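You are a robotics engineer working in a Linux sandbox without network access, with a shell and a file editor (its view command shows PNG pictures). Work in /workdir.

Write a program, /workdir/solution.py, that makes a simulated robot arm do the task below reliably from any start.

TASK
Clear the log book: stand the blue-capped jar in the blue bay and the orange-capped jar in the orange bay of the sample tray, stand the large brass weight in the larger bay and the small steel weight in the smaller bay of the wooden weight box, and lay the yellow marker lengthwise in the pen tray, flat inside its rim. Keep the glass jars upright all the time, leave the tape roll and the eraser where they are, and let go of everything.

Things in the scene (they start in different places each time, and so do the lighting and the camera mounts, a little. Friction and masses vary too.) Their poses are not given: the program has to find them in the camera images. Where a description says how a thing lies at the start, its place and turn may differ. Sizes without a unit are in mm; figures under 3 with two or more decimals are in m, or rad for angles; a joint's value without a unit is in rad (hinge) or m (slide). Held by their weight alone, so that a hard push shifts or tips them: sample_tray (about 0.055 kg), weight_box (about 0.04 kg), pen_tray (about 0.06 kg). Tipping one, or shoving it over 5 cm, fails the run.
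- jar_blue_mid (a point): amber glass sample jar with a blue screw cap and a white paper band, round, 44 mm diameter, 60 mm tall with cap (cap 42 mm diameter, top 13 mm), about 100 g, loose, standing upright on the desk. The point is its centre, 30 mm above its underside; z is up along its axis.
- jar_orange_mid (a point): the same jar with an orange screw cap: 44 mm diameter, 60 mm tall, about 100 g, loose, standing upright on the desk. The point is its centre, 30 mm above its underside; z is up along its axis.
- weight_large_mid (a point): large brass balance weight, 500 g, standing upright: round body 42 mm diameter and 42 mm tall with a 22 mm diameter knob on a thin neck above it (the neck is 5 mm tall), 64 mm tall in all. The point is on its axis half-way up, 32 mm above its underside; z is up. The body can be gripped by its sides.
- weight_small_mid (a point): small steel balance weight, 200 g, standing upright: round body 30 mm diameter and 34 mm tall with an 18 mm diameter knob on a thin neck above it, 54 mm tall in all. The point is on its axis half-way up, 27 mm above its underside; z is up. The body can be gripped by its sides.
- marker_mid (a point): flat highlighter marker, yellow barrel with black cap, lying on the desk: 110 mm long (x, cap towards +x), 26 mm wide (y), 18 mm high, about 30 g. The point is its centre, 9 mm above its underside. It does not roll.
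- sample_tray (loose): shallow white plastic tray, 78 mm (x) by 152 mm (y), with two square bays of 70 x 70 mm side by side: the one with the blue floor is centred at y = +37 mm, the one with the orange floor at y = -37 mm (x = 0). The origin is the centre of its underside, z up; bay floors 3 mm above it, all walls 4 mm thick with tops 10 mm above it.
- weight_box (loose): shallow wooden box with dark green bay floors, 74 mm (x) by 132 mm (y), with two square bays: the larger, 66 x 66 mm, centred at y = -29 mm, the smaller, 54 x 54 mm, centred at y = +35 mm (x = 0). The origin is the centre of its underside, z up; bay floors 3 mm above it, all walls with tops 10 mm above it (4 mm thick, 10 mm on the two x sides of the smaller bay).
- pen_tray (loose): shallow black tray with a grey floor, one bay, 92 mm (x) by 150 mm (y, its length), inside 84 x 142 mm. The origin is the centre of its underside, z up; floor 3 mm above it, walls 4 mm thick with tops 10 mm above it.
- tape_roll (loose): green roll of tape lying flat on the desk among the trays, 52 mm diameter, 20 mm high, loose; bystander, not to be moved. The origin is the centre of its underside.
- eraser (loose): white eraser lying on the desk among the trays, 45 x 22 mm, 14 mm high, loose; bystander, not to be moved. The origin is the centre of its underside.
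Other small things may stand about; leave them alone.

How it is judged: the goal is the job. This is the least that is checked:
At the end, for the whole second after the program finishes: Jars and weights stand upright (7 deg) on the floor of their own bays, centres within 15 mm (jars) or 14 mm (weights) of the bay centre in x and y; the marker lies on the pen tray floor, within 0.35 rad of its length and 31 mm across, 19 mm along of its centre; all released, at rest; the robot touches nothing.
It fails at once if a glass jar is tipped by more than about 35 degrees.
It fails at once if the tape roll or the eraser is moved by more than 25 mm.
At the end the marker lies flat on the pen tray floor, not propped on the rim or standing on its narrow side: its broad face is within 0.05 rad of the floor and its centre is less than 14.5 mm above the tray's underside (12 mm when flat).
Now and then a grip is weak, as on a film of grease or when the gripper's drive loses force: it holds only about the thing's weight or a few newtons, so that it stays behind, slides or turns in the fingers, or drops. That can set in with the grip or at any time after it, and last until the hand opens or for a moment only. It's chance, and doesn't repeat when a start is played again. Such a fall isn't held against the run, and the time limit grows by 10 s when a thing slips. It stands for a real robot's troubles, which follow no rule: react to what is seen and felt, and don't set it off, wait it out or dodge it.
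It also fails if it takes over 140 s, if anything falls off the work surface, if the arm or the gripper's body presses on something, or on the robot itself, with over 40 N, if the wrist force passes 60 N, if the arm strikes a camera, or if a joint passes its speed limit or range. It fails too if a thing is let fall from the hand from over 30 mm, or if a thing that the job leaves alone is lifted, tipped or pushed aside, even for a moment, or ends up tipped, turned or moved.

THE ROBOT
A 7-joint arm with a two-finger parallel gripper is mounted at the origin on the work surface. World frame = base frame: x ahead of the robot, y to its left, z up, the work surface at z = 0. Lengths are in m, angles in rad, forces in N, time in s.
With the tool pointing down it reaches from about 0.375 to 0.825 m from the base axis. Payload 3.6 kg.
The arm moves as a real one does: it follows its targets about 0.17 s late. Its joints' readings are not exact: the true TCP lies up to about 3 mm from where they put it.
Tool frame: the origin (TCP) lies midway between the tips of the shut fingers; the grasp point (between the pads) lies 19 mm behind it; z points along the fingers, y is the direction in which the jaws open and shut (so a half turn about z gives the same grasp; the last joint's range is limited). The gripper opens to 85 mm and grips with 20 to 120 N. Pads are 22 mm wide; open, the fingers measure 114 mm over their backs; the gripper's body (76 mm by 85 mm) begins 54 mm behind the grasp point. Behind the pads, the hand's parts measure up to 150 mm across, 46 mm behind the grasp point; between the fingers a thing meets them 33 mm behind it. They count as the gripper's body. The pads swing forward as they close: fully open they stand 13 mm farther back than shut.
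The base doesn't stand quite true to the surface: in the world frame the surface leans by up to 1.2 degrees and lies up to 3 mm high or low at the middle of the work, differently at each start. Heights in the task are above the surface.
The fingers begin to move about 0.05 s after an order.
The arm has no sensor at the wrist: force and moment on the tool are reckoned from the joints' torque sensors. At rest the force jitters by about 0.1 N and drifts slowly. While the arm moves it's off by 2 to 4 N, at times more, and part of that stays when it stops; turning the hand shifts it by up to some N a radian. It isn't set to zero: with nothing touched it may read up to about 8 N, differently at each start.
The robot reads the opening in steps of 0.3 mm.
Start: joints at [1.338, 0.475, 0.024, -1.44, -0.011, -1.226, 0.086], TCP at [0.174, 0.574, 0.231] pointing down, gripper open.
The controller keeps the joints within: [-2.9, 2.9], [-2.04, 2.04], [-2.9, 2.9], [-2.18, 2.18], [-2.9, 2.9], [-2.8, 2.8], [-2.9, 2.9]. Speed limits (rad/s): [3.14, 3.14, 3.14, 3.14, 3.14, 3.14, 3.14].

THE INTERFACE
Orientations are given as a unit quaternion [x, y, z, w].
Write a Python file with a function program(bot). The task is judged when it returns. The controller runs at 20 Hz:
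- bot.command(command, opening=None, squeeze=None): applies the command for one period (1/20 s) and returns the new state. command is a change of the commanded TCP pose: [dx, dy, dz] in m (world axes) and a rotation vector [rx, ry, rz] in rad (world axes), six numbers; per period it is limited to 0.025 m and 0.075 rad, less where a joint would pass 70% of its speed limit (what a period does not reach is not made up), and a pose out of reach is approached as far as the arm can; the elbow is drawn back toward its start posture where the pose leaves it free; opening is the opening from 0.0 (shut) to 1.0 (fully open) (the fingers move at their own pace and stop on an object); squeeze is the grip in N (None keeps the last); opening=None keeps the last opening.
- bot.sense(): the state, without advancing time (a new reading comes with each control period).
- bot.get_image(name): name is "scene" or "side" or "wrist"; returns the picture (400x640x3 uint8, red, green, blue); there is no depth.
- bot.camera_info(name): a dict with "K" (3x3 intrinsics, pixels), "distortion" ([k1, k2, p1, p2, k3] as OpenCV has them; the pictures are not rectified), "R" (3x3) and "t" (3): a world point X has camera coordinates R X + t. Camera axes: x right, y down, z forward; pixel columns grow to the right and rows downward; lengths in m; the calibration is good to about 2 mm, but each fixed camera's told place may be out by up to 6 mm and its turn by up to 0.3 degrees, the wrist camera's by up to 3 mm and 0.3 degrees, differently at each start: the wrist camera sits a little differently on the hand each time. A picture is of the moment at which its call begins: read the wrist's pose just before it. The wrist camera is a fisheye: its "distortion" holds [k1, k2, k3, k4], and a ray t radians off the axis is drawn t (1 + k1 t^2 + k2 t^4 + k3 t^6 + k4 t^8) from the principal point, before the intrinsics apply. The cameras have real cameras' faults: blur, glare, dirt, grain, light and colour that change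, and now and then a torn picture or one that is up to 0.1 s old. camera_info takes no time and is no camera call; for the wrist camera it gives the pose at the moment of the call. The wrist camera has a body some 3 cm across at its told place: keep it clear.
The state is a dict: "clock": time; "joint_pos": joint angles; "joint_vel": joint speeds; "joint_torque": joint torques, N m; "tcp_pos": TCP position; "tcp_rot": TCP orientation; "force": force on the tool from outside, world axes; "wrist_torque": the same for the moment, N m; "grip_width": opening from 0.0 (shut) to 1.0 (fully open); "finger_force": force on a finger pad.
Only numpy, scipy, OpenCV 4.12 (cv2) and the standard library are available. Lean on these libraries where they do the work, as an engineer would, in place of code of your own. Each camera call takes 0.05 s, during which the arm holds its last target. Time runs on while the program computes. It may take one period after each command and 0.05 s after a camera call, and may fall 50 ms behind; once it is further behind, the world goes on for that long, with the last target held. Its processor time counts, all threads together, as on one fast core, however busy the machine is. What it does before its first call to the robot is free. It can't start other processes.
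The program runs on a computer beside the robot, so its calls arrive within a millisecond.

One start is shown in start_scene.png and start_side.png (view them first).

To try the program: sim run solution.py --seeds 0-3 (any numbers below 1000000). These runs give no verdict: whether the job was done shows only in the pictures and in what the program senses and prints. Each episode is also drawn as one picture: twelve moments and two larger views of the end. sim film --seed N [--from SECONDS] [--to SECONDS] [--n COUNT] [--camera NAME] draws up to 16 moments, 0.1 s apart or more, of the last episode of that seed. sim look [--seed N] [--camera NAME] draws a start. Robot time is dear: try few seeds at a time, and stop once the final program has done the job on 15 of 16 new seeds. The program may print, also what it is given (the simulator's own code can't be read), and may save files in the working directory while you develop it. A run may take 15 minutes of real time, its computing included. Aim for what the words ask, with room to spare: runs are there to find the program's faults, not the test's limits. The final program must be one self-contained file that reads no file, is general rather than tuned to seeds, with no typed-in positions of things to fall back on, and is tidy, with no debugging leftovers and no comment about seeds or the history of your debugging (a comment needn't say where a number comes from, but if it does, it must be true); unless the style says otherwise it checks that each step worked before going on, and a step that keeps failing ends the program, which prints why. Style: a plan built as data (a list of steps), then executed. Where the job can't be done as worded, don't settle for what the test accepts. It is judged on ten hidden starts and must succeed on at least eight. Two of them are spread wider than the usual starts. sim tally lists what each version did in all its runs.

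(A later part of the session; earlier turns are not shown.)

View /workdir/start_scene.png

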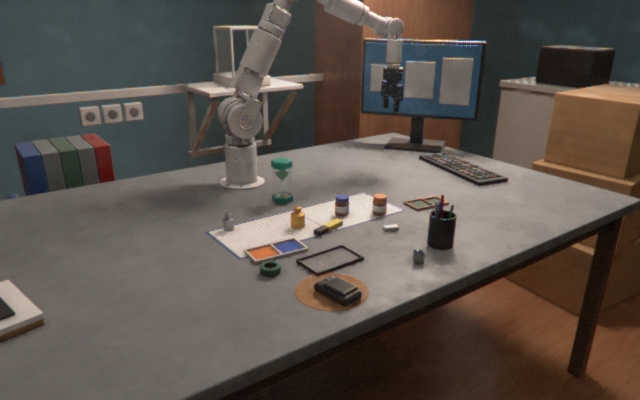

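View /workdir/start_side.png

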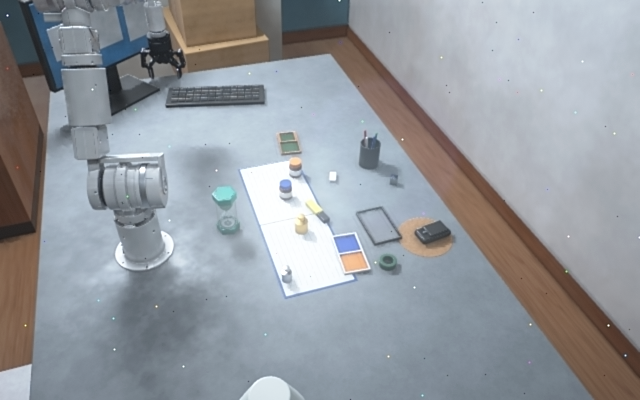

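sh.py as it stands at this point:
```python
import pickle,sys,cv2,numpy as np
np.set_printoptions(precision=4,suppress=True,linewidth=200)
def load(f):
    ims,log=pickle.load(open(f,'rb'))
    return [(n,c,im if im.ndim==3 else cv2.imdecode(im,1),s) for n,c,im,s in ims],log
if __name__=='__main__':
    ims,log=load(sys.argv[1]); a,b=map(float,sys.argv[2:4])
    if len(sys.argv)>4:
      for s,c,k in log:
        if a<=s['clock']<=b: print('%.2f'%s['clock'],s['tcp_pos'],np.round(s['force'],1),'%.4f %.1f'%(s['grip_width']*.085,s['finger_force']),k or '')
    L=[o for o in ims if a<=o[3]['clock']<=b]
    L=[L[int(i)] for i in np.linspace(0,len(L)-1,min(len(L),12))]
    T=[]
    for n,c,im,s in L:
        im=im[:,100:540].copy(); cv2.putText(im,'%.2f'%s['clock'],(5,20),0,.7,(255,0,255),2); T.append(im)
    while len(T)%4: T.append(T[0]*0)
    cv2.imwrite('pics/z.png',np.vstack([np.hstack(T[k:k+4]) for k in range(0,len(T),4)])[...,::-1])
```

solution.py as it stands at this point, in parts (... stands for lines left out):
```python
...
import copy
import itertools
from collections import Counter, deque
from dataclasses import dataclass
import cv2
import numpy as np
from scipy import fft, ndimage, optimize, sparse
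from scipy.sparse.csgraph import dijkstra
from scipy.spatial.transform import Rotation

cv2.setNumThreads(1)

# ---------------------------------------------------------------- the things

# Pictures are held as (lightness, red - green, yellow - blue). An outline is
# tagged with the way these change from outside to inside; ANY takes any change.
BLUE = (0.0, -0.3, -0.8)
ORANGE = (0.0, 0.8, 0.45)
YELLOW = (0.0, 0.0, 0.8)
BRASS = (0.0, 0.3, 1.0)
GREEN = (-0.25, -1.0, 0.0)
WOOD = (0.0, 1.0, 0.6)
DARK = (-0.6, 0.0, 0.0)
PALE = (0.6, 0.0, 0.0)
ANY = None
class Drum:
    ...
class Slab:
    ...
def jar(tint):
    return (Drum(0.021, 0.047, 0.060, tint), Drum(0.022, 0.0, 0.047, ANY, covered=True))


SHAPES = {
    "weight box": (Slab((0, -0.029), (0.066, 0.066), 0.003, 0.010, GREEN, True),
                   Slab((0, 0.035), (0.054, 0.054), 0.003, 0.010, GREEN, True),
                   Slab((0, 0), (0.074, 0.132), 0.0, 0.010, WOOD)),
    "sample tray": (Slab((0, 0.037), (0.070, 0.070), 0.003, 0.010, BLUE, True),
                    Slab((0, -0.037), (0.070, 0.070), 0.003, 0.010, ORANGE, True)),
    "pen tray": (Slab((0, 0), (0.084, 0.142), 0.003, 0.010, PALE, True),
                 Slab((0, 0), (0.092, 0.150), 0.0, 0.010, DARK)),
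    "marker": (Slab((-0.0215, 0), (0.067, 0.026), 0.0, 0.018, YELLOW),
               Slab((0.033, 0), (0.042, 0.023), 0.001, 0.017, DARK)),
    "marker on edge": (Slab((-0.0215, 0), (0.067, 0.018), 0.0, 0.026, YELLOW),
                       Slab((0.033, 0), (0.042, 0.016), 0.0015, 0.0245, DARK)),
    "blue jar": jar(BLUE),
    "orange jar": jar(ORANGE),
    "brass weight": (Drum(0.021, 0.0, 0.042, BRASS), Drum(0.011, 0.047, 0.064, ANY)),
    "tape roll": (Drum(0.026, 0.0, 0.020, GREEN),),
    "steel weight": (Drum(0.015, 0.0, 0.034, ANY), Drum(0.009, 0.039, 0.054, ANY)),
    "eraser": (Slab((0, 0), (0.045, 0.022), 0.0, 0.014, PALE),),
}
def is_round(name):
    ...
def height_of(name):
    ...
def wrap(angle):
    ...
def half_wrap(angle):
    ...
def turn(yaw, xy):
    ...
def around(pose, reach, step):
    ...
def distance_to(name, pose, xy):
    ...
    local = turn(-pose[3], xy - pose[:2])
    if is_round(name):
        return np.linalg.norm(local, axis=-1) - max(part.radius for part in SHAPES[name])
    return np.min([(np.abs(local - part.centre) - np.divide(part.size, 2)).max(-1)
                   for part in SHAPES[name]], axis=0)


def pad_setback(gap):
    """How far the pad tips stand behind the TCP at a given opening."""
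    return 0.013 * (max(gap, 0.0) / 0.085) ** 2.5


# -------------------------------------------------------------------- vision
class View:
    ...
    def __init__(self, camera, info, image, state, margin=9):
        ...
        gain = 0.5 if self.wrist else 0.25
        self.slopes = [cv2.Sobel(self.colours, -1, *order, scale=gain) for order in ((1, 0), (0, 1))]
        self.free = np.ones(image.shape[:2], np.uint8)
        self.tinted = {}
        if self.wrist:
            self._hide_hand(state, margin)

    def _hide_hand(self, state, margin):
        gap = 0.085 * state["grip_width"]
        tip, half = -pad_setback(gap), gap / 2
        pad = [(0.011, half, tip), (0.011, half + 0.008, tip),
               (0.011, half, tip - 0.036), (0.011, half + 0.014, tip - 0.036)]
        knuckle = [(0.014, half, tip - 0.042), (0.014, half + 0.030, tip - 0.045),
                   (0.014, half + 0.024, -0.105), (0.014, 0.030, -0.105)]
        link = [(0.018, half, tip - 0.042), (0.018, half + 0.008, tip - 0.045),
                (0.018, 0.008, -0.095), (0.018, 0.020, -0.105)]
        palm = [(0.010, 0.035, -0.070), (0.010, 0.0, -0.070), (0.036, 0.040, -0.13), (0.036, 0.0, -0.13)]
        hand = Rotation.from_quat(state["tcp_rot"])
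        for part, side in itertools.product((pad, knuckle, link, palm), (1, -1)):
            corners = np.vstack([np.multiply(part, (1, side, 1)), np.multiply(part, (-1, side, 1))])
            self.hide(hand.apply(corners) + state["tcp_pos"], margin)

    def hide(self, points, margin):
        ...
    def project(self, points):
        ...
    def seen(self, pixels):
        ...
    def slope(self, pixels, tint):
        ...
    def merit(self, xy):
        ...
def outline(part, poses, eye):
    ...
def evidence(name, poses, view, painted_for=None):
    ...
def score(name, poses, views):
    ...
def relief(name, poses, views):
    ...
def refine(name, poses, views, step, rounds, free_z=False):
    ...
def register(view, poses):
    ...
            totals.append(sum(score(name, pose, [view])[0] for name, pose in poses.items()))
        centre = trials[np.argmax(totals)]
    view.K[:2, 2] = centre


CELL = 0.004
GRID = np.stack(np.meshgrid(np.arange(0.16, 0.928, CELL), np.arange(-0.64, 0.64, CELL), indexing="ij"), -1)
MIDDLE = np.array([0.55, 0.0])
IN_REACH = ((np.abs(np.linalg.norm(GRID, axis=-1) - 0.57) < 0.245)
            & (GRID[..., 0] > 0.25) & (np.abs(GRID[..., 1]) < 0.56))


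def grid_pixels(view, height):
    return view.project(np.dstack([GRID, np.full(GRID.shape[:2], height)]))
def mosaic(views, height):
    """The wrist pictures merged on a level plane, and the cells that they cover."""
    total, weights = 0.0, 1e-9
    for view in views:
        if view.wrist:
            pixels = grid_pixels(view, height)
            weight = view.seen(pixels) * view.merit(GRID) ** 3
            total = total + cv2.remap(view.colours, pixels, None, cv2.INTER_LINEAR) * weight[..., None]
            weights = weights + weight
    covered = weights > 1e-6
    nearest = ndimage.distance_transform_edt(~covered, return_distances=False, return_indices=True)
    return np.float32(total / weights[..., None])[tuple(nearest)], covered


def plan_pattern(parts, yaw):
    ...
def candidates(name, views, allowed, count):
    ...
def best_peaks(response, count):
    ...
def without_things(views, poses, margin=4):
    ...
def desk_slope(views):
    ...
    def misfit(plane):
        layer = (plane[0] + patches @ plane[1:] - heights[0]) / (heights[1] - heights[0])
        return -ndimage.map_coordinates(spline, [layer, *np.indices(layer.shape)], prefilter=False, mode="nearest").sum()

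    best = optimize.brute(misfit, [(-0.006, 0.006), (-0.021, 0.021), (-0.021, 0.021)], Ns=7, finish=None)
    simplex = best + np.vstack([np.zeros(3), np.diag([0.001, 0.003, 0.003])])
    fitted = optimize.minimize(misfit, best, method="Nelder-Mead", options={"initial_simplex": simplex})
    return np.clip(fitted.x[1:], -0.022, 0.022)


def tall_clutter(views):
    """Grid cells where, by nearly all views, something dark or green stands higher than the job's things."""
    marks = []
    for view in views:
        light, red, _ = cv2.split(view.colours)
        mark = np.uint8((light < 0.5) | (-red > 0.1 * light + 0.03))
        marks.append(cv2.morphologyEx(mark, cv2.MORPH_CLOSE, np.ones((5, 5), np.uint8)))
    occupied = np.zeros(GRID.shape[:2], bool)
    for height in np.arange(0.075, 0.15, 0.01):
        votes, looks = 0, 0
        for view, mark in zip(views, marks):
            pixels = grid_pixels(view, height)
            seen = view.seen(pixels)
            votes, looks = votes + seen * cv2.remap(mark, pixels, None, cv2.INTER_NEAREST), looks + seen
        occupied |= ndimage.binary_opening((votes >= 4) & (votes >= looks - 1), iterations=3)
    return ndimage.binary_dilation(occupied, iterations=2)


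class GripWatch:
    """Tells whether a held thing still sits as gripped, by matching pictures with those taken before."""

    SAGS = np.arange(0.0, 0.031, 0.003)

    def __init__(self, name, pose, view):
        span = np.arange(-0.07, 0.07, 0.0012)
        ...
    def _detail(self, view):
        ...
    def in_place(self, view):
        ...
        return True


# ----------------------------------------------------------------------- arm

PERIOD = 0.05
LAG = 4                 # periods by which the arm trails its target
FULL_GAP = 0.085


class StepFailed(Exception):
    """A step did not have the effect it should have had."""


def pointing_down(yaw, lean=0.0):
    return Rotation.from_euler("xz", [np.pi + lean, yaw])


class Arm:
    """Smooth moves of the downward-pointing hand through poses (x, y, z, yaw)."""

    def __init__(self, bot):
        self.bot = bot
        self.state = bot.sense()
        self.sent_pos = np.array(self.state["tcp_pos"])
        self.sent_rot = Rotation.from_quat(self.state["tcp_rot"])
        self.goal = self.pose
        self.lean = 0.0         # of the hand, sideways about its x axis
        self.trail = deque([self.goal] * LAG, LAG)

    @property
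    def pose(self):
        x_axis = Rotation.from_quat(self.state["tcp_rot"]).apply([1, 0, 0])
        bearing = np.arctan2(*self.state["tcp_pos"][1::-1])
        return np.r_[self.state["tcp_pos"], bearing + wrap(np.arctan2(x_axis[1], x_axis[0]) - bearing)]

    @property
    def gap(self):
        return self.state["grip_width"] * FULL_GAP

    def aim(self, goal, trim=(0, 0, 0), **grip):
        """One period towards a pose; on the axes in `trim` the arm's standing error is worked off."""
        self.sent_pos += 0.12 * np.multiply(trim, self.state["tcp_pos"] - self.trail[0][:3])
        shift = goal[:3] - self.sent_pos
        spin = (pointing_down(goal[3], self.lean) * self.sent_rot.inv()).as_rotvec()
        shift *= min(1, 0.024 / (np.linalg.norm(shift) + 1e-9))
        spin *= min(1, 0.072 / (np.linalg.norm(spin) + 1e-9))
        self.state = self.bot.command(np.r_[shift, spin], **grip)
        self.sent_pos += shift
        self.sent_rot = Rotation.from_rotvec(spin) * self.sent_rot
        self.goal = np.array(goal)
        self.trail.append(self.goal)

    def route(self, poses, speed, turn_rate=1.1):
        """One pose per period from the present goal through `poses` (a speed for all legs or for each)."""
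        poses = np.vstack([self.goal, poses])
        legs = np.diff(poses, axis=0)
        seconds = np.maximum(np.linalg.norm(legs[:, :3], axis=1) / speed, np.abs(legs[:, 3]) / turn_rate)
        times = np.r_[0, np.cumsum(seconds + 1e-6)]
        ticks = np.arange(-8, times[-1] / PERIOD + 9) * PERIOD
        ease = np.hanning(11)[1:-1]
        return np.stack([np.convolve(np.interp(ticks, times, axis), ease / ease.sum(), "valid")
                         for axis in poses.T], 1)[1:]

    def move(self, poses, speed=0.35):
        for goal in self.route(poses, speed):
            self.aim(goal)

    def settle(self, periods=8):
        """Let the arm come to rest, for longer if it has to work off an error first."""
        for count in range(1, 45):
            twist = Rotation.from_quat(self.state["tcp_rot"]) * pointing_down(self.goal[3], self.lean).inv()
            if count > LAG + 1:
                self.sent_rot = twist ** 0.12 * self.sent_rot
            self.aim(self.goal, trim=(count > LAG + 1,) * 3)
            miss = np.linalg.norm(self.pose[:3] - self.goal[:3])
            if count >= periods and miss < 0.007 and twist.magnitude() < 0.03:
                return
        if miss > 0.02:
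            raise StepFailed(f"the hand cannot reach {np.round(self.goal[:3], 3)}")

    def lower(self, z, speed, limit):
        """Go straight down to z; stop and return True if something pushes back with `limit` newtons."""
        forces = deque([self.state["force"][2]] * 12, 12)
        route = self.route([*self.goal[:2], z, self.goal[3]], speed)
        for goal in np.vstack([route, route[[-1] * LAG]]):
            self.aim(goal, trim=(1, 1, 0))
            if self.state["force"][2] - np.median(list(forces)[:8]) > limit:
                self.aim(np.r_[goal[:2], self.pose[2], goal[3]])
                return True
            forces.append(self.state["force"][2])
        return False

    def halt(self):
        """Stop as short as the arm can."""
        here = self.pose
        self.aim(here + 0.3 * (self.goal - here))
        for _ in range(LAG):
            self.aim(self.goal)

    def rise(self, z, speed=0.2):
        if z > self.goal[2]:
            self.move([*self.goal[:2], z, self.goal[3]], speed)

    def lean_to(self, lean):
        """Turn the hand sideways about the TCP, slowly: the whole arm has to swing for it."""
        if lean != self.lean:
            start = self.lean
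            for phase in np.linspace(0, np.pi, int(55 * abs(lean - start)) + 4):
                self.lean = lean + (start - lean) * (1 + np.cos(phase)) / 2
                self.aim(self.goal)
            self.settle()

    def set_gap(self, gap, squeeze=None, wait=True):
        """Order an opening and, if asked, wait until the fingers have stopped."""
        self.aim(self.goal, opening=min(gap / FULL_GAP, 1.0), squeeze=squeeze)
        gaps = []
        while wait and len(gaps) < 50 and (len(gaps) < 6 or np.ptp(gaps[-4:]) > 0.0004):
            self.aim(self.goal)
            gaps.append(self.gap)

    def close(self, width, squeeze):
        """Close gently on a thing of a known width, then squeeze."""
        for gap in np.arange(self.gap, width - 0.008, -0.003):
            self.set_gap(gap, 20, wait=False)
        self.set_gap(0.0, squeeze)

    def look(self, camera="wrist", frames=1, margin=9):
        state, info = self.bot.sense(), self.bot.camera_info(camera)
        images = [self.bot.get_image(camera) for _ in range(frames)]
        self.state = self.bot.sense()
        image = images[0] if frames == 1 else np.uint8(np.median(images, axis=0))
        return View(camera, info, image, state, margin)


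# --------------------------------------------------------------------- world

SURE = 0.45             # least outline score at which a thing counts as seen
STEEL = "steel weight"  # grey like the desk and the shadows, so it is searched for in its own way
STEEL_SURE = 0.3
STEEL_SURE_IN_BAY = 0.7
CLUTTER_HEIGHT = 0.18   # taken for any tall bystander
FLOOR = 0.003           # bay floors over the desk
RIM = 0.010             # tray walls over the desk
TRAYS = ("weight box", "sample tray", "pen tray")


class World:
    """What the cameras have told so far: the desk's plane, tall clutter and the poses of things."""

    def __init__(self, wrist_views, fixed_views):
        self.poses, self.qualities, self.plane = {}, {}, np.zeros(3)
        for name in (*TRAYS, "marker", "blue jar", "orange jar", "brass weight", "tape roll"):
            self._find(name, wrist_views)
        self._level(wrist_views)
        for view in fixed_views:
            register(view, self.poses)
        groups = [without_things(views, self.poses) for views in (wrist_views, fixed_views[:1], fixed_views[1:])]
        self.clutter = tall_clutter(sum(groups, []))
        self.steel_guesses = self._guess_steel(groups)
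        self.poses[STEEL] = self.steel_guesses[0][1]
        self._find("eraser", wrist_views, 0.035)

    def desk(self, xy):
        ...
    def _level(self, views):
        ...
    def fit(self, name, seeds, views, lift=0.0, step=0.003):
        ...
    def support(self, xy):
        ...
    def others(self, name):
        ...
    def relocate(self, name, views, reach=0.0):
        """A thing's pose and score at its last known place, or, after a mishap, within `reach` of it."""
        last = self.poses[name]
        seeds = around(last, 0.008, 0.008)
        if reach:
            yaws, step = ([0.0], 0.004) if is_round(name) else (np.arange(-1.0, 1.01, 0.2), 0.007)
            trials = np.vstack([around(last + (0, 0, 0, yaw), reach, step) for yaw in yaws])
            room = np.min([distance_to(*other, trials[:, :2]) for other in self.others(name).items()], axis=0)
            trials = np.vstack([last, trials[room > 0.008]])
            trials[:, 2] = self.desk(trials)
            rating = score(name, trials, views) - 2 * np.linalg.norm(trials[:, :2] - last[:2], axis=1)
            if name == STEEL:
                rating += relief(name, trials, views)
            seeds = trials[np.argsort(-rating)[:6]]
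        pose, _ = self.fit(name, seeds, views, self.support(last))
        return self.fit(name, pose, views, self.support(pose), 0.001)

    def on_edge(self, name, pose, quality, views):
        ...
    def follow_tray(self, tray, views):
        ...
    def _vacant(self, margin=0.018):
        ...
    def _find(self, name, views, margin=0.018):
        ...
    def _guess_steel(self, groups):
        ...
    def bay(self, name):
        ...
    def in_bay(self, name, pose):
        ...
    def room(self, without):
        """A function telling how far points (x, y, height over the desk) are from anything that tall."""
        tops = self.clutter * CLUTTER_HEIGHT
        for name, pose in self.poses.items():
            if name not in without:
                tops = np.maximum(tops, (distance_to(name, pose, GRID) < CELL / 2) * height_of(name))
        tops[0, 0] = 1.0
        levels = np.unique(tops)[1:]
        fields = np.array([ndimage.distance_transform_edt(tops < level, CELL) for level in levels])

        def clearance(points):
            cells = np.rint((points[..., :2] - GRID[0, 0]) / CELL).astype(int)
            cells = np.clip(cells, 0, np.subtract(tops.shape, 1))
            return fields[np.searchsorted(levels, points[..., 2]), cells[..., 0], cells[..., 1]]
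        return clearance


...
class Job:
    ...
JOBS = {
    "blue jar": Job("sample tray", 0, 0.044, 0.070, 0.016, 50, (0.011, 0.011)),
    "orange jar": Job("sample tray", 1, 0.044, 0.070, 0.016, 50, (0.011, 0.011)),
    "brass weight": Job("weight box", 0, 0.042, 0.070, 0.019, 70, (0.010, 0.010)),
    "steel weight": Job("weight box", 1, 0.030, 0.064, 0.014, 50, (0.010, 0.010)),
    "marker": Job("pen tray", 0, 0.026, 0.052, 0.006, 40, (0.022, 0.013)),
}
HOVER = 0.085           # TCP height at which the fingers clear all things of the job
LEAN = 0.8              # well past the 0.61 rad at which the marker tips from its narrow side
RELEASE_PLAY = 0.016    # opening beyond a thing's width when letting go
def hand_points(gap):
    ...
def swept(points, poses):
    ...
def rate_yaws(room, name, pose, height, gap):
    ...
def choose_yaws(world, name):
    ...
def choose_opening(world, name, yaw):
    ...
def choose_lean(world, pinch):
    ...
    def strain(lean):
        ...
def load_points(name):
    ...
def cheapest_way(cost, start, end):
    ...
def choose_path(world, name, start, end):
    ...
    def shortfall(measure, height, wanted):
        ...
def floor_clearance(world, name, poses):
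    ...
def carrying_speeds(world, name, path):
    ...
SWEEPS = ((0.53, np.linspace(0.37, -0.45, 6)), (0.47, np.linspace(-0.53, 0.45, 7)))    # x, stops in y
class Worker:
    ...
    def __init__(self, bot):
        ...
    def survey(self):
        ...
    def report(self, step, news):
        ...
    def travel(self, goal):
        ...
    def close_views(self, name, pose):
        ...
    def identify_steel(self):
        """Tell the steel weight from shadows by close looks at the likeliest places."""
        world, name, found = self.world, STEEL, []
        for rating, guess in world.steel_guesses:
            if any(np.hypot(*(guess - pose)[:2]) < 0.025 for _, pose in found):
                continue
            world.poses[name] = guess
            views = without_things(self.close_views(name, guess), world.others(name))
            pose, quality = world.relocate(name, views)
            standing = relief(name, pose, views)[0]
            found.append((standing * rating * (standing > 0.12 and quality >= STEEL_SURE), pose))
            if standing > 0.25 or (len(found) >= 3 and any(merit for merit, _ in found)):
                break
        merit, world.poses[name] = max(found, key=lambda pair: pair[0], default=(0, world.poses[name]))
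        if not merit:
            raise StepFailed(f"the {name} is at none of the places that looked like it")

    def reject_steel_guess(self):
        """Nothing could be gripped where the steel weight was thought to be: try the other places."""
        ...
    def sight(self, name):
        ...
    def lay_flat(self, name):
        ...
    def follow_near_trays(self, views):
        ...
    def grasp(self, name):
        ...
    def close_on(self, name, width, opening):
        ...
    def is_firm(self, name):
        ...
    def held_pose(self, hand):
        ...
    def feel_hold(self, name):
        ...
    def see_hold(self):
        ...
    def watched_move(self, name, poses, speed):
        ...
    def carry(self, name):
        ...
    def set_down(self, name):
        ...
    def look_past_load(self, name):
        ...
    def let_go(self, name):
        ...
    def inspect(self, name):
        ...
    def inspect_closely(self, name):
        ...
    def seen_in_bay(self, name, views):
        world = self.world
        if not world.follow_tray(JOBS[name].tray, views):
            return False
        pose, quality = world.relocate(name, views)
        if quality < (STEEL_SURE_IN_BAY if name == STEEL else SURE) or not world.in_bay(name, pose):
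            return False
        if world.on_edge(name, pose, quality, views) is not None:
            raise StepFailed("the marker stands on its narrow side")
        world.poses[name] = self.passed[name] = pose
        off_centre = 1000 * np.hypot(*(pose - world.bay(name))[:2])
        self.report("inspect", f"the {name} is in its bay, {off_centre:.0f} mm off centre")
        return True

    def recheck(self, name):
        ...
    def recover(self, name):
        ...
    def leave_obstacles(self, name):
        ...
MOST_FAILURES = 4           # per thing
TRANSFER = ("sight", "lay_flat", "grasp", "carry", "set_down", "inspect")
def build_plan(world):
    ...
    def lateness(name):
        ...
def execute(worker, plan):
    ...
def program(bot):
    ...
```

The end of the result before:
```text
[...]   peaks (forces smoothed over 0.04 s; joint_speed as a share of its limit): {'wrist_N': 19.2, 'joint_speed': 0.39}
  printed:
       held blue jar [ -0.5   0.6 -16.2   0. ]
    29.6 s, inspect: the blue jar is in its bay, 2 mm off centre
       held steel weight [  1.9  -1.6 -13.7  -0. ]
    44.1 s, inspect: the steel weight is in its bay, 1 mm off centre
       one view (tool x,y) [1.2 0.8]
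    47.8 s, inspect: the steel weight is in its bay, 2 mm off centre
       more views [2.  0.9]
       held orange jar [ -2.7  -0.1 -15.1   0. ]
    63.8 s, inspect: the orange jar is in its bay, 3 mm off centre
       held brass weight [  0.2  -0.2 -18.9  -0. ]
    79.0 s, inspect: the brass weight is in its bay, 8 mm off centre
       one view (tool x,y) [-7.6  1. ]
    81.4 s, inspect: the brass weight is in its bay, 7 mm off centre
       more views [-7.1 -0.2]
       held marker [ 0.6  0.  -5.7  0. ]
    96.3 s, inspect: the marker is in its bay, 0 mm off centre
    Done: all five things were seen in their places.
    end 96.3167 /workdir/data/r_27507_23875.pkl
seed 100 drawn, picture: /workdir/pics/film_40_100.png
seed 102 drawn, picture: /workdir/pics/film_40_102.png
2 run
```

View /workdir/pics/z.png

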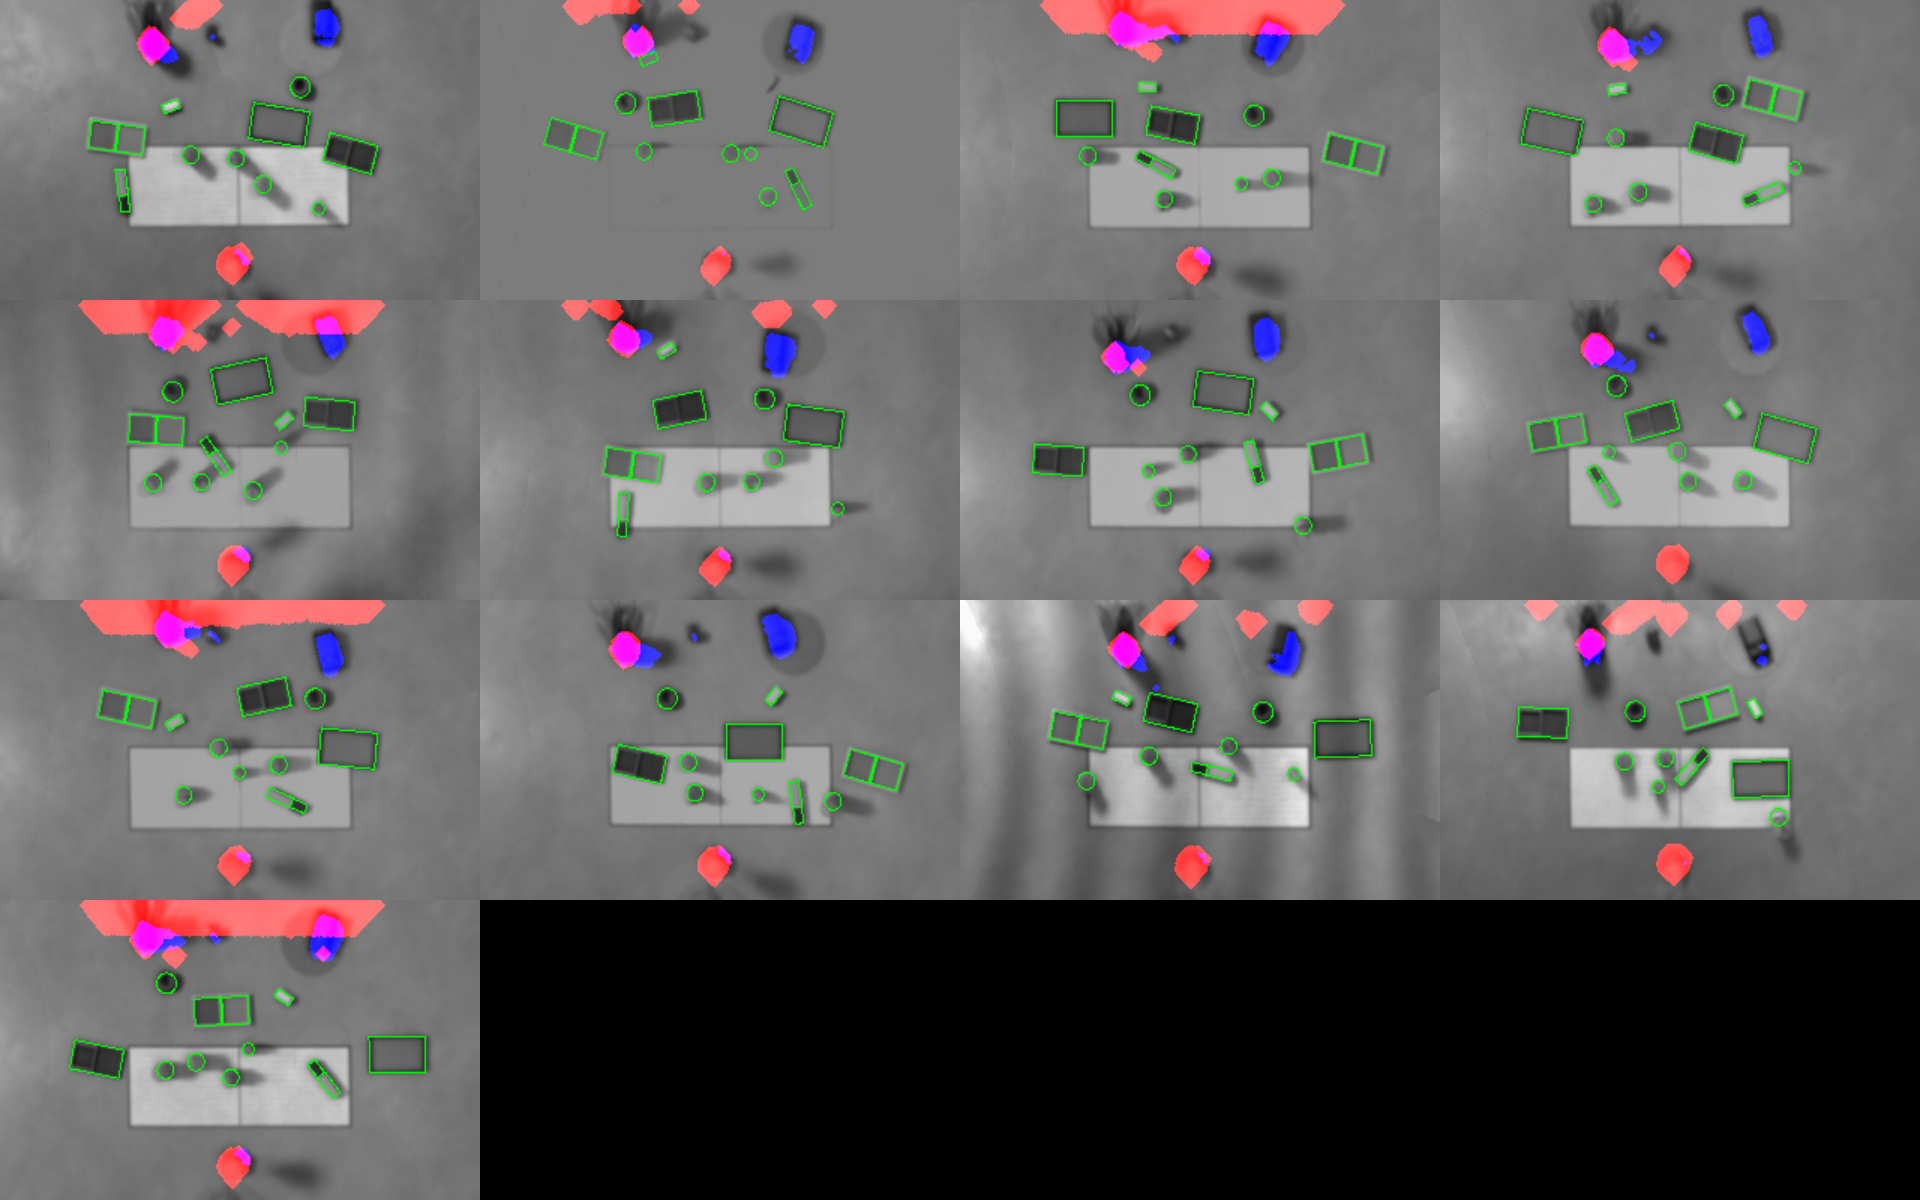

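```bash
cd /workdir; python3 - <<'E'
from sh import *
ims,lg=load('data/r_27507_23875.pkl')
c=[cv2.resize(min(ims,key=lambda o:abs(o[3]['clock']-t))[2][100:340,200:440],None,fx=2,fy=2,interpolation=cv2.INTER_CUBIC) for t in (75.8,79,80.2,81.4)]
cv2.imwrite('pics/z.png',np.hstack(c)[...,::-1])
E
```

View /workdir/pics/z.png

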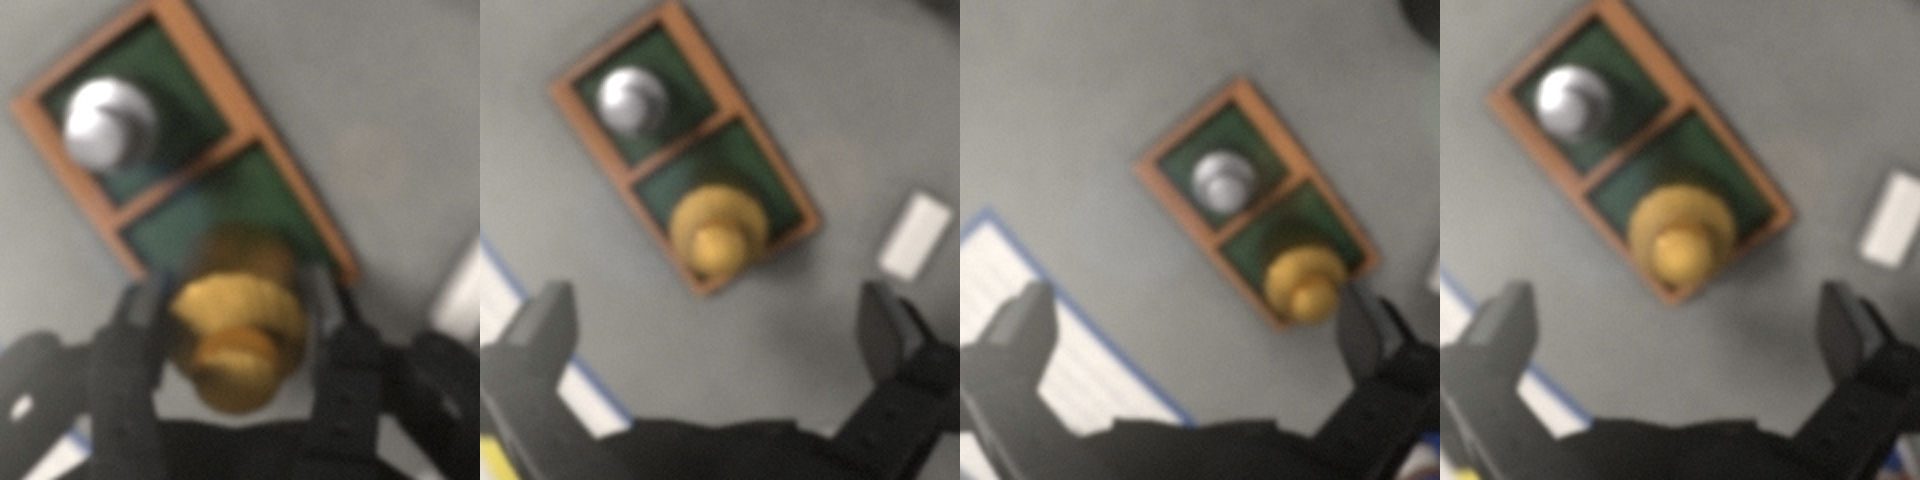

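```bash
cd /workdir; cat > t13.py <<'E'
import glob
from solution import *
from sh import load
np.set_printoptions(precision=2,suppress=True)
SHAPES['brass weight top']=(Drum(0.021,0.042,0.042,BRASS),Drum(0.011,0.064,0.064,ANY))
SHAPES['steel weight top']=(Drum(0.015,0.034,0.034,ANY),Drum(0.009,0.054,0.054,ANY))
for f in sorted(glob.glob('data/r_2[567]*')):
    ims,lg=load(f)
    for a,b in zip(ims,ims[1:]):
        g=a[3]['grip_width']*.085; n='brass weight' if abs(g-.0397)<.0006 else 'steel weight' if abs(g-.028)<.0005 else None
        if not n or b[3]['grip_width']<.8 or np.hypot(*(a[3]['tcp_pos']-b[3]['tcp_pos'])[:2])>.012: continue
        s=b[3]; v=[View(*b)]; p=np.r_[s['tcp_pos'][:2],s['tcp_pos'][2]-.102,0]
        x=Rotation.from_quat(s['tcp_rot']).apply([1,0,0]); y=np.arctan2(x[1],x[0]); out=[]
        for m in (n,n+' top'):
            P,S=refine(m,around(p,.008,.008),v,.003,6); out+=[np.round(turn(-y,(P[S.argmax()]-p)[:2])*1000,1),round(float(S.max()),2)]
        print(f[7:12],n,*out)
E
python3 t13.py
```

```text
25138 steel weight [ 2.3 -1.3] 1.2 [ 1.4 -1.3] 1.56
25138 brass weight [0.4 0.3] 1.14 [ 1.7 -0.4] 1.58
25152 brass weight [-0.1 -0.2] 0.97 [ 1.8 -0.3] 1.04
25152 steel weight [ 0.1 -3.8] 1.01 [ 3.5 -3.1] 1.52
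25177 brass weight [ 1.2 -0.4] 1.15 [ 1.3 -0.3] 1.56
25177 steel weight [ 2.1 -0.7] 0.99 [ 1.5 -0.3] 1.5
25212 steel weight [0.8 0.2] 1.07 [0.1 0.5] 1.34
25212 brass weight [ 0.  -1.4] 1.29 [ 0.6 -1.2] 1.57
25341 steel weight [-0.2 -1.1] 1.08 [ 1.1 -1.1] 1.59
25341 brass weight [ 4.1 -8.2] 1.26 [ 5.7 -7.3] 1.37
25399 brass weight [-1.2  0.8] 1.11 [0.4 0.1] 1.48
25846 steel weight [3.2 0.5] 1.1 [3.6 1.1] 1.51
25882 steel weight [ 1.9 -3.2] 1.11 [ 2.1 -2.4] 1.46
25882 brass weight [ 0.7 -1.4] 0.92 [ 1.6 -1.3] 1.25
25920 brass weight [2.8 0. ] 1.14 [ 3.8 -0.5] 1.55
25920 steel weight [-6.7  1.3] 0.68 [-5.1  0.7] 1.23
25920 steel weight [ 5.4 -0.3] 0.88 [ 4.9 -0.1] 1.38
26248 brass weight [-1.7 -0. ] 1.27 [ 1.  -0.1] 1.57
26248 steel weight [-1.4  0.7] 1.45 [1.  0.1] 1.81
26289 brass weight [0.2 3.8] 1.33 [1.2 3.6] 1.39
26293 brass weight [0. 0.] 1.08 [0.3 0.7] 1.39
26293 steel weight [-1.  -1.8] 1.07 [ 2.  -1.5] 1.41
26298 steel weight [ 2.4 -2. ] 1.06 [ 2.8 -1.4] 1.4
26298 brass weight [ 2.6 -1.6] 0.96 [ 2.9 -1.1] 1.26
27501 brass weight [0.3 1.5] 1.18 [0.9 1.5] 1.34
27501 steel weight [-8.4 -0.6] 0.8 [0.4 0.2] 1.56
27507 steel weight [ 2.9 -1.2] 1.0 [ 3.7 -0.1] 1.42
27507 brass weight [-7.6  0.2] 1.13 [ 0.3 -0.3] 1.29
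```

```bash
cd /workdir; cat > e6.py <<'E'
exec(open('ed.py').read().replace('work.py','solution.py'))
rep('''    "eraser": (Slab''','''    # In the box the weights' sides mirror the green floor, and only their top faces show.
    "brass weight top": (Drum(0.021, 0.042, 0.042, BRASS), Drum(0.011, 0.064, 0.064, ANY)),
    "steel weight top": (Drum(0.015, 0.034, 0.034, ANY), Drum(0.009, 0.054, 0.054, ANY)),
    "eraser": (Slab''')
rep('''        seeds = around(last, 0.008, 0.008)
''','''        boxed = name in WEIGHTS and distance_to("weight box", self.poses["weight box"], last[:2]) < 0
        shape = f"{name} top" if boxed else name
        seeds = around(last, 0.008, 0.008)
''')
rep("rating = score(name, trials, views)","rating = score(shape, trials, views)")
rep("rating += relief(name, trials, views)","rating += relief(shape, trials, views)")
rep("self.fit(name, seeds, views, self.support(last))","self.fit(shape, seeds, views, self.support(last))")
rep("self.fit(name, pose, views, self.support(pose), 0.001)","self.fit(shape, pose, views, self.support(pose), 0.001)")
rep("STEEL_SURE_IN_BAY = 0.7\n",'WEIGHTS = ("brass weight", STEEL)\nWEIGHT_SURE_IN_BAY = 0.8\n')
rep("STEEL_SURE_IN_BAY if name == STEEL","WEIGHT_SURE_IN_BAY if name in WEIGHTS")
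between("def tall_clutter","class GripWatch",'''def clutter_heights(views):
    """A height for each grid cell where, by nearly all views, something dark or green stands."""
    dark, green = [], []
    for view in views:
        light, red, _ = cv2.split(view.colours)
        dark.append(np.uint8(light < 0.5))
        green.append(np.uint8(-red > 0.1 * light + 0.03))
    either = [cv2.morphologyEx(a | b, cv2.MORPH_CLOSE, np.ones((5, 5), np.uint8)) for a, b in zip(dark, green)]

    def occupied(marks, heights, least_votes, least_size):
        cells = np.zeros(GRID.shape[:2], bool)
        for height in heights:
            votes, looks = 0, 0
            for view, mark in zip(views, marks):
                pixels = grid_pixels(view, height)
                seen = view.seen(pixels)
                votes, looks = votes + seen * cv2.remap(mark, pixels, None, cv2.INTER_NEAREST), looks + seen
            cells |= ndimage.binary_opening((votes >= least_votes) & (votes >= looks - 1), iterations=least_size)
        return ndimage.binary_dilation(cells, iterations=2)

    return np.maximum(occupied(dark, (0.015, 0.025), 3, 1) * LOW_CLUTTER,
                      occupied(either, np.arange(0.075, 0.15, 0.01), 4, 3) * TALL_CLUTTER)


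''')
rep("CLUTTER_HEIGHT = 0.18   # taken for any tall bystander\n","")
rep("MIDDLE = np","LOW_CLUTTER, TALL_CLUTTER = 0.05, 0.18      # heights taken for unknown bystanders\nMIDDLE = np")
rep("tops = self.clutter * CLUTTER_HEIGHT","tops = self.clutter.copy()")
s=s.replace("CLUTTER_HEIGHT","TALL_CLUTTER")
rep("tall_clutter(sum","clutter_heights(sum")
rep("the desk's plane, tall clutter and","the desk's plane, the clutter and")
rep('''        world.poses[name] = guess
''' if 0 else '''        if not merit:
            raise StepFailed(f"the {name} is at none of the places that looked like it")
''','''        if not merit:
            raise StepFailed(f"the {name} is at none of the places that looked like it")
        itself = distance_to(name, world.poses[name], GRID) < 0.02
        world.clutter[itself & (world.clutter <= LOW_CLUTTER)] = 0
''')
rep('''        return -ndimage.map_coordinates(spline, [layer, *np.indices(layer.shape)], prefilter=False, mode="nearest").sum()''','''        cells = [layer, *np.indices(layer.shape)]
        return -ndimage.map_coordinates(spline, cells, prefilter=False, mode="nearest").sum()''')
rep('''        if view.wrist:
            pixels = grid_pixels(view, height)
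            weight = view.seen(pixels) * view.merit(GRID) ** 3
            total = total + cv2.remap(view.colours, pixels, None, cv2.INTER_LINEAR) * weight[..., None]
            weights = weights + weight
''','''        pixels = grid_pixels(view, height)
        weight = view.seen(pixels) * view.merit(GRID) ** 3
        total = total + cv2.remap(view.colours, pixels, None, cv2.INTER_LINEAR) * weight[..., None]
        weights = weights + weight
''')
rep('"""The wrist pictures merged','"""The pictures merged')
rep("FULL_GAP = 0.085\n","")
rep("def pad_setback","def pad_setback")
rep("# ---------------------------------------------------------------- the things","FULL_GAP = 0.085        # between the open fingers\n\n# ---------------------------------------------------------------- the things")
rep("/ 0.085) ** 2.5","/ FULL_GAP) ** 2.5"); rep('gap = 0.085 * state','gap = FULL_GAP * state')
rep("        tops[0, 0] = 1.0\n","        tops[0, 0] = 1.0        # a far corner, so that every height has a nearest obstacle\n")
rep("    def _hide_hand(self, state, margin):\n",'    def _hide_hand(self, state, margin):\n        """Mask the gripper; each part is given by its corners in one quarter of the tool frame."""\n')
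open('solution.py','w').write(s)
E
python3 e6.py; awk 'length>120{print FNR}' solution.py; sed -n '/def follow_tray/,/^# -* planning/p' solution.py; grep -n -i -E "seed[^s]|log\(|debug" solution.py; time sim run solution.py --seeds 200-207
```

```text
    def follow_tray(self, tray, views):
        """Find a tray again, which may have been shoved, and take along what is in it. False if it is not seen."""
        last = self.poses[tray]
        pose, quality = self.fit(tray, around(last, 0.006, 0.006), views)
        if quality < 0.75 * self.qualities[tray]:
            trials = np.vstack([around(last + (0, 0, 0, yaw), 0.06, 0.005) for yaw in np.arange(-0.5, 0.51, 0.1)])
            pose, quality = self.fit(tray, trials[np.argsort(-score(tray, trials, views))[:6]], views)
        if quality < 0.45 * self.qualities[tray]:
            return False
        for name in JOBS:
            if JOBS[name].tray == tray and self.in_bay(name, self.poses[name]):
                offset = turn(pose[3] - last[3], self.poses[name][:2] - last[:2])
                self.poses[name] = np.r_[pose[:2] + offset, self.poses[name][2:]]
        self.poses[tray] = pose
        return True

    def _vacant(self, margin=0.018):
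        return IN_REACH & np.all([distance_to(name, pose, GRID) > margin for name, pose in self.poses.items()], axis=0)

    def _find(self, name, views, margin=0.018):
        pose, quality = self.fit(name, candidates(name, views, self._vacant(margin), 12), views, step=0.005)
        if quality >= SURE:
            self.poses[name], self.qualities[name] = pose, quality
        elif name not in ("tape roll", "eraser"):
            raise StepFailed(f"the {name} is not to be seen")

    def _guess_steel(self, groups):
        """(Rating, pose) of places that look like the steel weight, best first. Every vacant cell is
        tried, all three cameras must agree, and the row of the other things is favoured."""
        vacant = self._vacant()
        trials = np.c_[GRID[vacant], self.desk(GRID[vacant]), np.zeros(vacant.sum())]
        row = np.mean([self.poses[name][0] for name in JOBS if name in self.poses])
        rating = vacant / np.hypot(1, (GRID[..., 0] - row) / 0.2)
        for views, power in zip(groups, (0.5, 0.25, 0.25)):
            scores = np.concatenate([score(STEEL, chunk, views) for chunk in np.array_split(trials, 30)])
            rating[vacant] *= (np.maximum(scores, 0) + 0.1) ** power
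        peaks = best_peaks(rating, 8)
        if not len(peaks[0]):
            raise StepFailed(f"the {STEEL} is not to be seen")
        return [(value, np.r_[xy, self.desk(xy), 0.0]) for value, xy in zip(rating[peaks], GRID[peaks])]

    def bay(self, name):
        """Where a thing belongs: the pose of its bay's floor."""
        job = JOBS[name]
        tray = self.poses[job.tray]
        xy = tray[:2] + turn(tray[3], np.array(SHAPES[job.tray][job.bay].centre, float))
        return np.r_[xy, self.desk(xy) + FLOOR, tray[3] + np.pi / 2]

    def in_bay(self, name, pose):
        """Whether a pose is well inside a thing's bay, and for the marker along it."""
        bay = self.bay(name)
        error = turn(-self.poses[JOBS[name].tray][3], pose[:2] - bay[:2])
        return (np.abs(error) <= JOBS[name].slack).all() and (is_round(name) or abs(half_wrap(pose[3] - bay[3])) < 0.2)

    def room(self, without):
        """A function telling how far points (x, y, height over the desk) are from anything that tall."""
        tops = self.clutter.copy()
        for name, pose in self.poses.items():
            if name not in without:
                tops = np.maximum(tops, (distance_to(name, pose, GRID) < CELL / 2) * height_of(name))
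        tops[0, 0] = 1.0        # a far corner, so that every height has a nearest obstacle
        levels = np.unique(tops)[1:]
        fields = np.array([ndimage.distance_transform_edt(tops < level, CELL) for level in levels])

        def clearance(points):
            cells = np.rint((points[..., :2] - GRID[0, 0]) / CELL).astype(int)
            cells = np.clip(cells, 0, np.subtract(tops.shape, 1))
            return fields[np.searchsorted(levels, points[..., 2]), cells[..., 0], cells[..., 1]]
        return clearance


# ------------------------------------------------------------------ planning
seed 200: ran (95.71 s, 6.46 s of it while the program computed)
  peaks (forces smoothed over 0.04 s; joint_speed as a share of its limit): {'wrist_N': 21.27, 'joint_speed': 0.44}
  printed:
    30.6 s, inspect: the orange jar is in its bay, 4 mm off centre
    46.9 s, inspect: the steel weight is in its bay, 2 mm off centre
    61.5 s, inspect: the brass weight is in its bay, 1 mm off centre
    76.9 s, inspect: the blue jar is in its bay, 1 mm off centre
    94.4 s, inspect: the marker is in its bay, 3 mm off centre
    Done: all five things were seen in their places.
seed 201: ran (107.78 s, 6.93 s of it while the program computed)
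  peaks (forces smoothed over 0.04 s; joint_speed as a share of its limit): {'wrist_N': 21.22, 'joint_speed': 0.46}
  printed:
    31.5 s, inspect: the brass weight is in its bay, 1 mm off centre
    40.5 s, carry: the grip on the blue jar gave way
    57.7 s, inspect: the blue jar is in its bay, 2 mm off centre
    72.4 s, inspect: the orange jar is in its bay, 1 mm off centre
    89.8 s, inspect: the steel weight is in its bay, 1 mm off centre
    106.5 s, inspect: the marker is in its bay, 1 mm off centre
    Done: all five things were seen in their places.
seed 202: ran (94.43 s, 6.48 s of it while the program computed)
  peaks (forces smoothed over 0.04 s; joint_speed as a share of its limit): {'wrist_N': 16.63, 'joint_speed': 0.49}
  printed:
    30.9 s, inspect: the orange jar is in its bay, 2 mm off centre
    46.5 s, inspect: the steel weight is in its bay, 2 mm off centre
    61.2 s, inspect: the blue jar is in its bay, 2 mm off centre
    77.9 s, inspect: the brass weight is in its bay, 1 mm off centre
    93.1 s, inspect: the marker is in its bay, 1 mm off centre
    Done: all five things were seen in their places.
seed 203: ran (111.45 s, 7.0 s of it while the program computed)
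  peaks (forces smoothed over 0.04 s; joint_speed as a share of its limit): {'wrist_N': 26.77, 'joint_speed': 0.42}
  printed:
    30.6 s, inspect: the orange jar is in its bay, 1 mm off centre
    37.1 s, grasp: the grip on the blue jar is weak
    48.0 s, inspect: the blue jar is in its bay, 2 mm off centre
    63.5 s, inspect: the brass weight is in its bay, 1 mm off centre
    80.8 s, inspect: the steel weight is in its bay, 4 mm off centre
    88.4 s, grasp: the grip on the marker is weak
    91.4 s, carry: the grip on the marker gave way
    110.2 s, inspect: the marker is in its bay, 2 mm off centre
    Done: all five things were seen in their places.
seed 204: ran (93.36 s, 4.41 s of it while the program computed)
  peaks (forces smoothed over 0.04 s; joint_speed as a share of its limit): {'wrist_N': 25.97, 'joint_speed': 0.46}
  printed:
    29.6 s, inspect: the brass weight is in its bay, 3 mm off centre
    43.4 s, inspect: the blue jar is in its bay, 2 mm off centre
    58.1 s, inspect: the orange jar is in its bay, 2 mm off centre
    75.3 s, inspect: the steel weight is in its bay, 2 mm off centre
    92.1 s, inspect: the marker is in its bay, 1 mm off centre
    Done: all five things were seen in their places.
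seed 205: ran (108.82 s, 6.02 s of it while the program computed)
  peaks (forces smoothed over 0.04 s; joint_speed as a share of its limit): {'wrist_N': 26.94, 'joint_speed': 0.53}
  printed:
    32.9 s, inspect: the orange jar is in its bay, 1 mm off centre
    47.2 s, inspect: the brass weight is in its bay, 1 mm off centre
    57.3 s, carry: the grip on the blue jar gave way
    73.7 s, inspect: the blue jar is in its bay, 2 mm off centre
    92.3 s, inspect: the steel weight is in its bay, 4 mm off centre
    107.5 s, inspect: the marker is in its bay, 2 mm off centre
    Done: all five things were seen in their places.
seed 206: ran (106.18 s, 6.13 s of it while the program computed)
  peaks (forces smoothed over 0.04 s; joint_speed as a share of its limit): {'wrist_N': 12.79, 'joint_speed': 0.41}
  printed:
    29.7 s, inspect: the blue jar is in its bay, 1 mm off centre
    44.3 s, inspect: the orange jar is in its bay, 4 mm off centre
    60.8 s, inspect: the steel weight is in its bay, 2 mm off centre
    77.8 s, inspect: the brass weight is in its bay, 2 mm off centre
    87.3 s, carry: the grip on the marker gave way
    104.9 s, inspect: the marker is in its bay, 3 mm off centre
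    Done: all five things were seen in their places.
seed 207: ran (124.88 s, 7.18 s of it while the program computed)
  peaks (forces smoothed over 0.04 s; joint_speed as a share of its limit): {'wrist_N': 19.27, 'joint_speed': 0.43}
  printed:
    30.2 s, inspect: the orange jar is in its bay, 5 mm off centre
    46.9 s, inspect: the brass weight is not seen well inside its bay
    60.8 s, inspect: the brass weight is not seen well inside its bay
    67.1 s, grasp: the grip on the brass weight is weak
    73.7 s, inspect: the brass weight is in its bay, 2 mm off centre
    89.7 s, inspect: the steel weight is in its bay, 3 mm off centre
    105.7 s, inspect: the blue jar is in its bay, 3 mm off centre
    113.1 s, grasp: the grip on the marker is weak
    123.6 s, inspect: the marker is in its bay, 1 mm off centre
    Done: all five things were seen in their places.
seed 200 drawn, picture: /workdir/pics/film_48_200.png
seed 201 drawn, picture: /workdir/pics/film_48_201.png
seed 202 drawn, picture: /workdir/pics/film_48_202.png
seed 203 drawn, picture: /workdir/pics/film_48_203.png
seed 204 drawn, picture: /workdir/pics/film_48_204.png
seed 205 drawn, picture: /workdir/pics/film_48_205.png
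seed 206 drawn, picture: /workdir/pics/film_48_206.png
seed 207 drawn, picture: /workdir/pics/film_48_207.png
8 run

real	9m56.914s
user	0m0.041s
sys	0m0.007s
```

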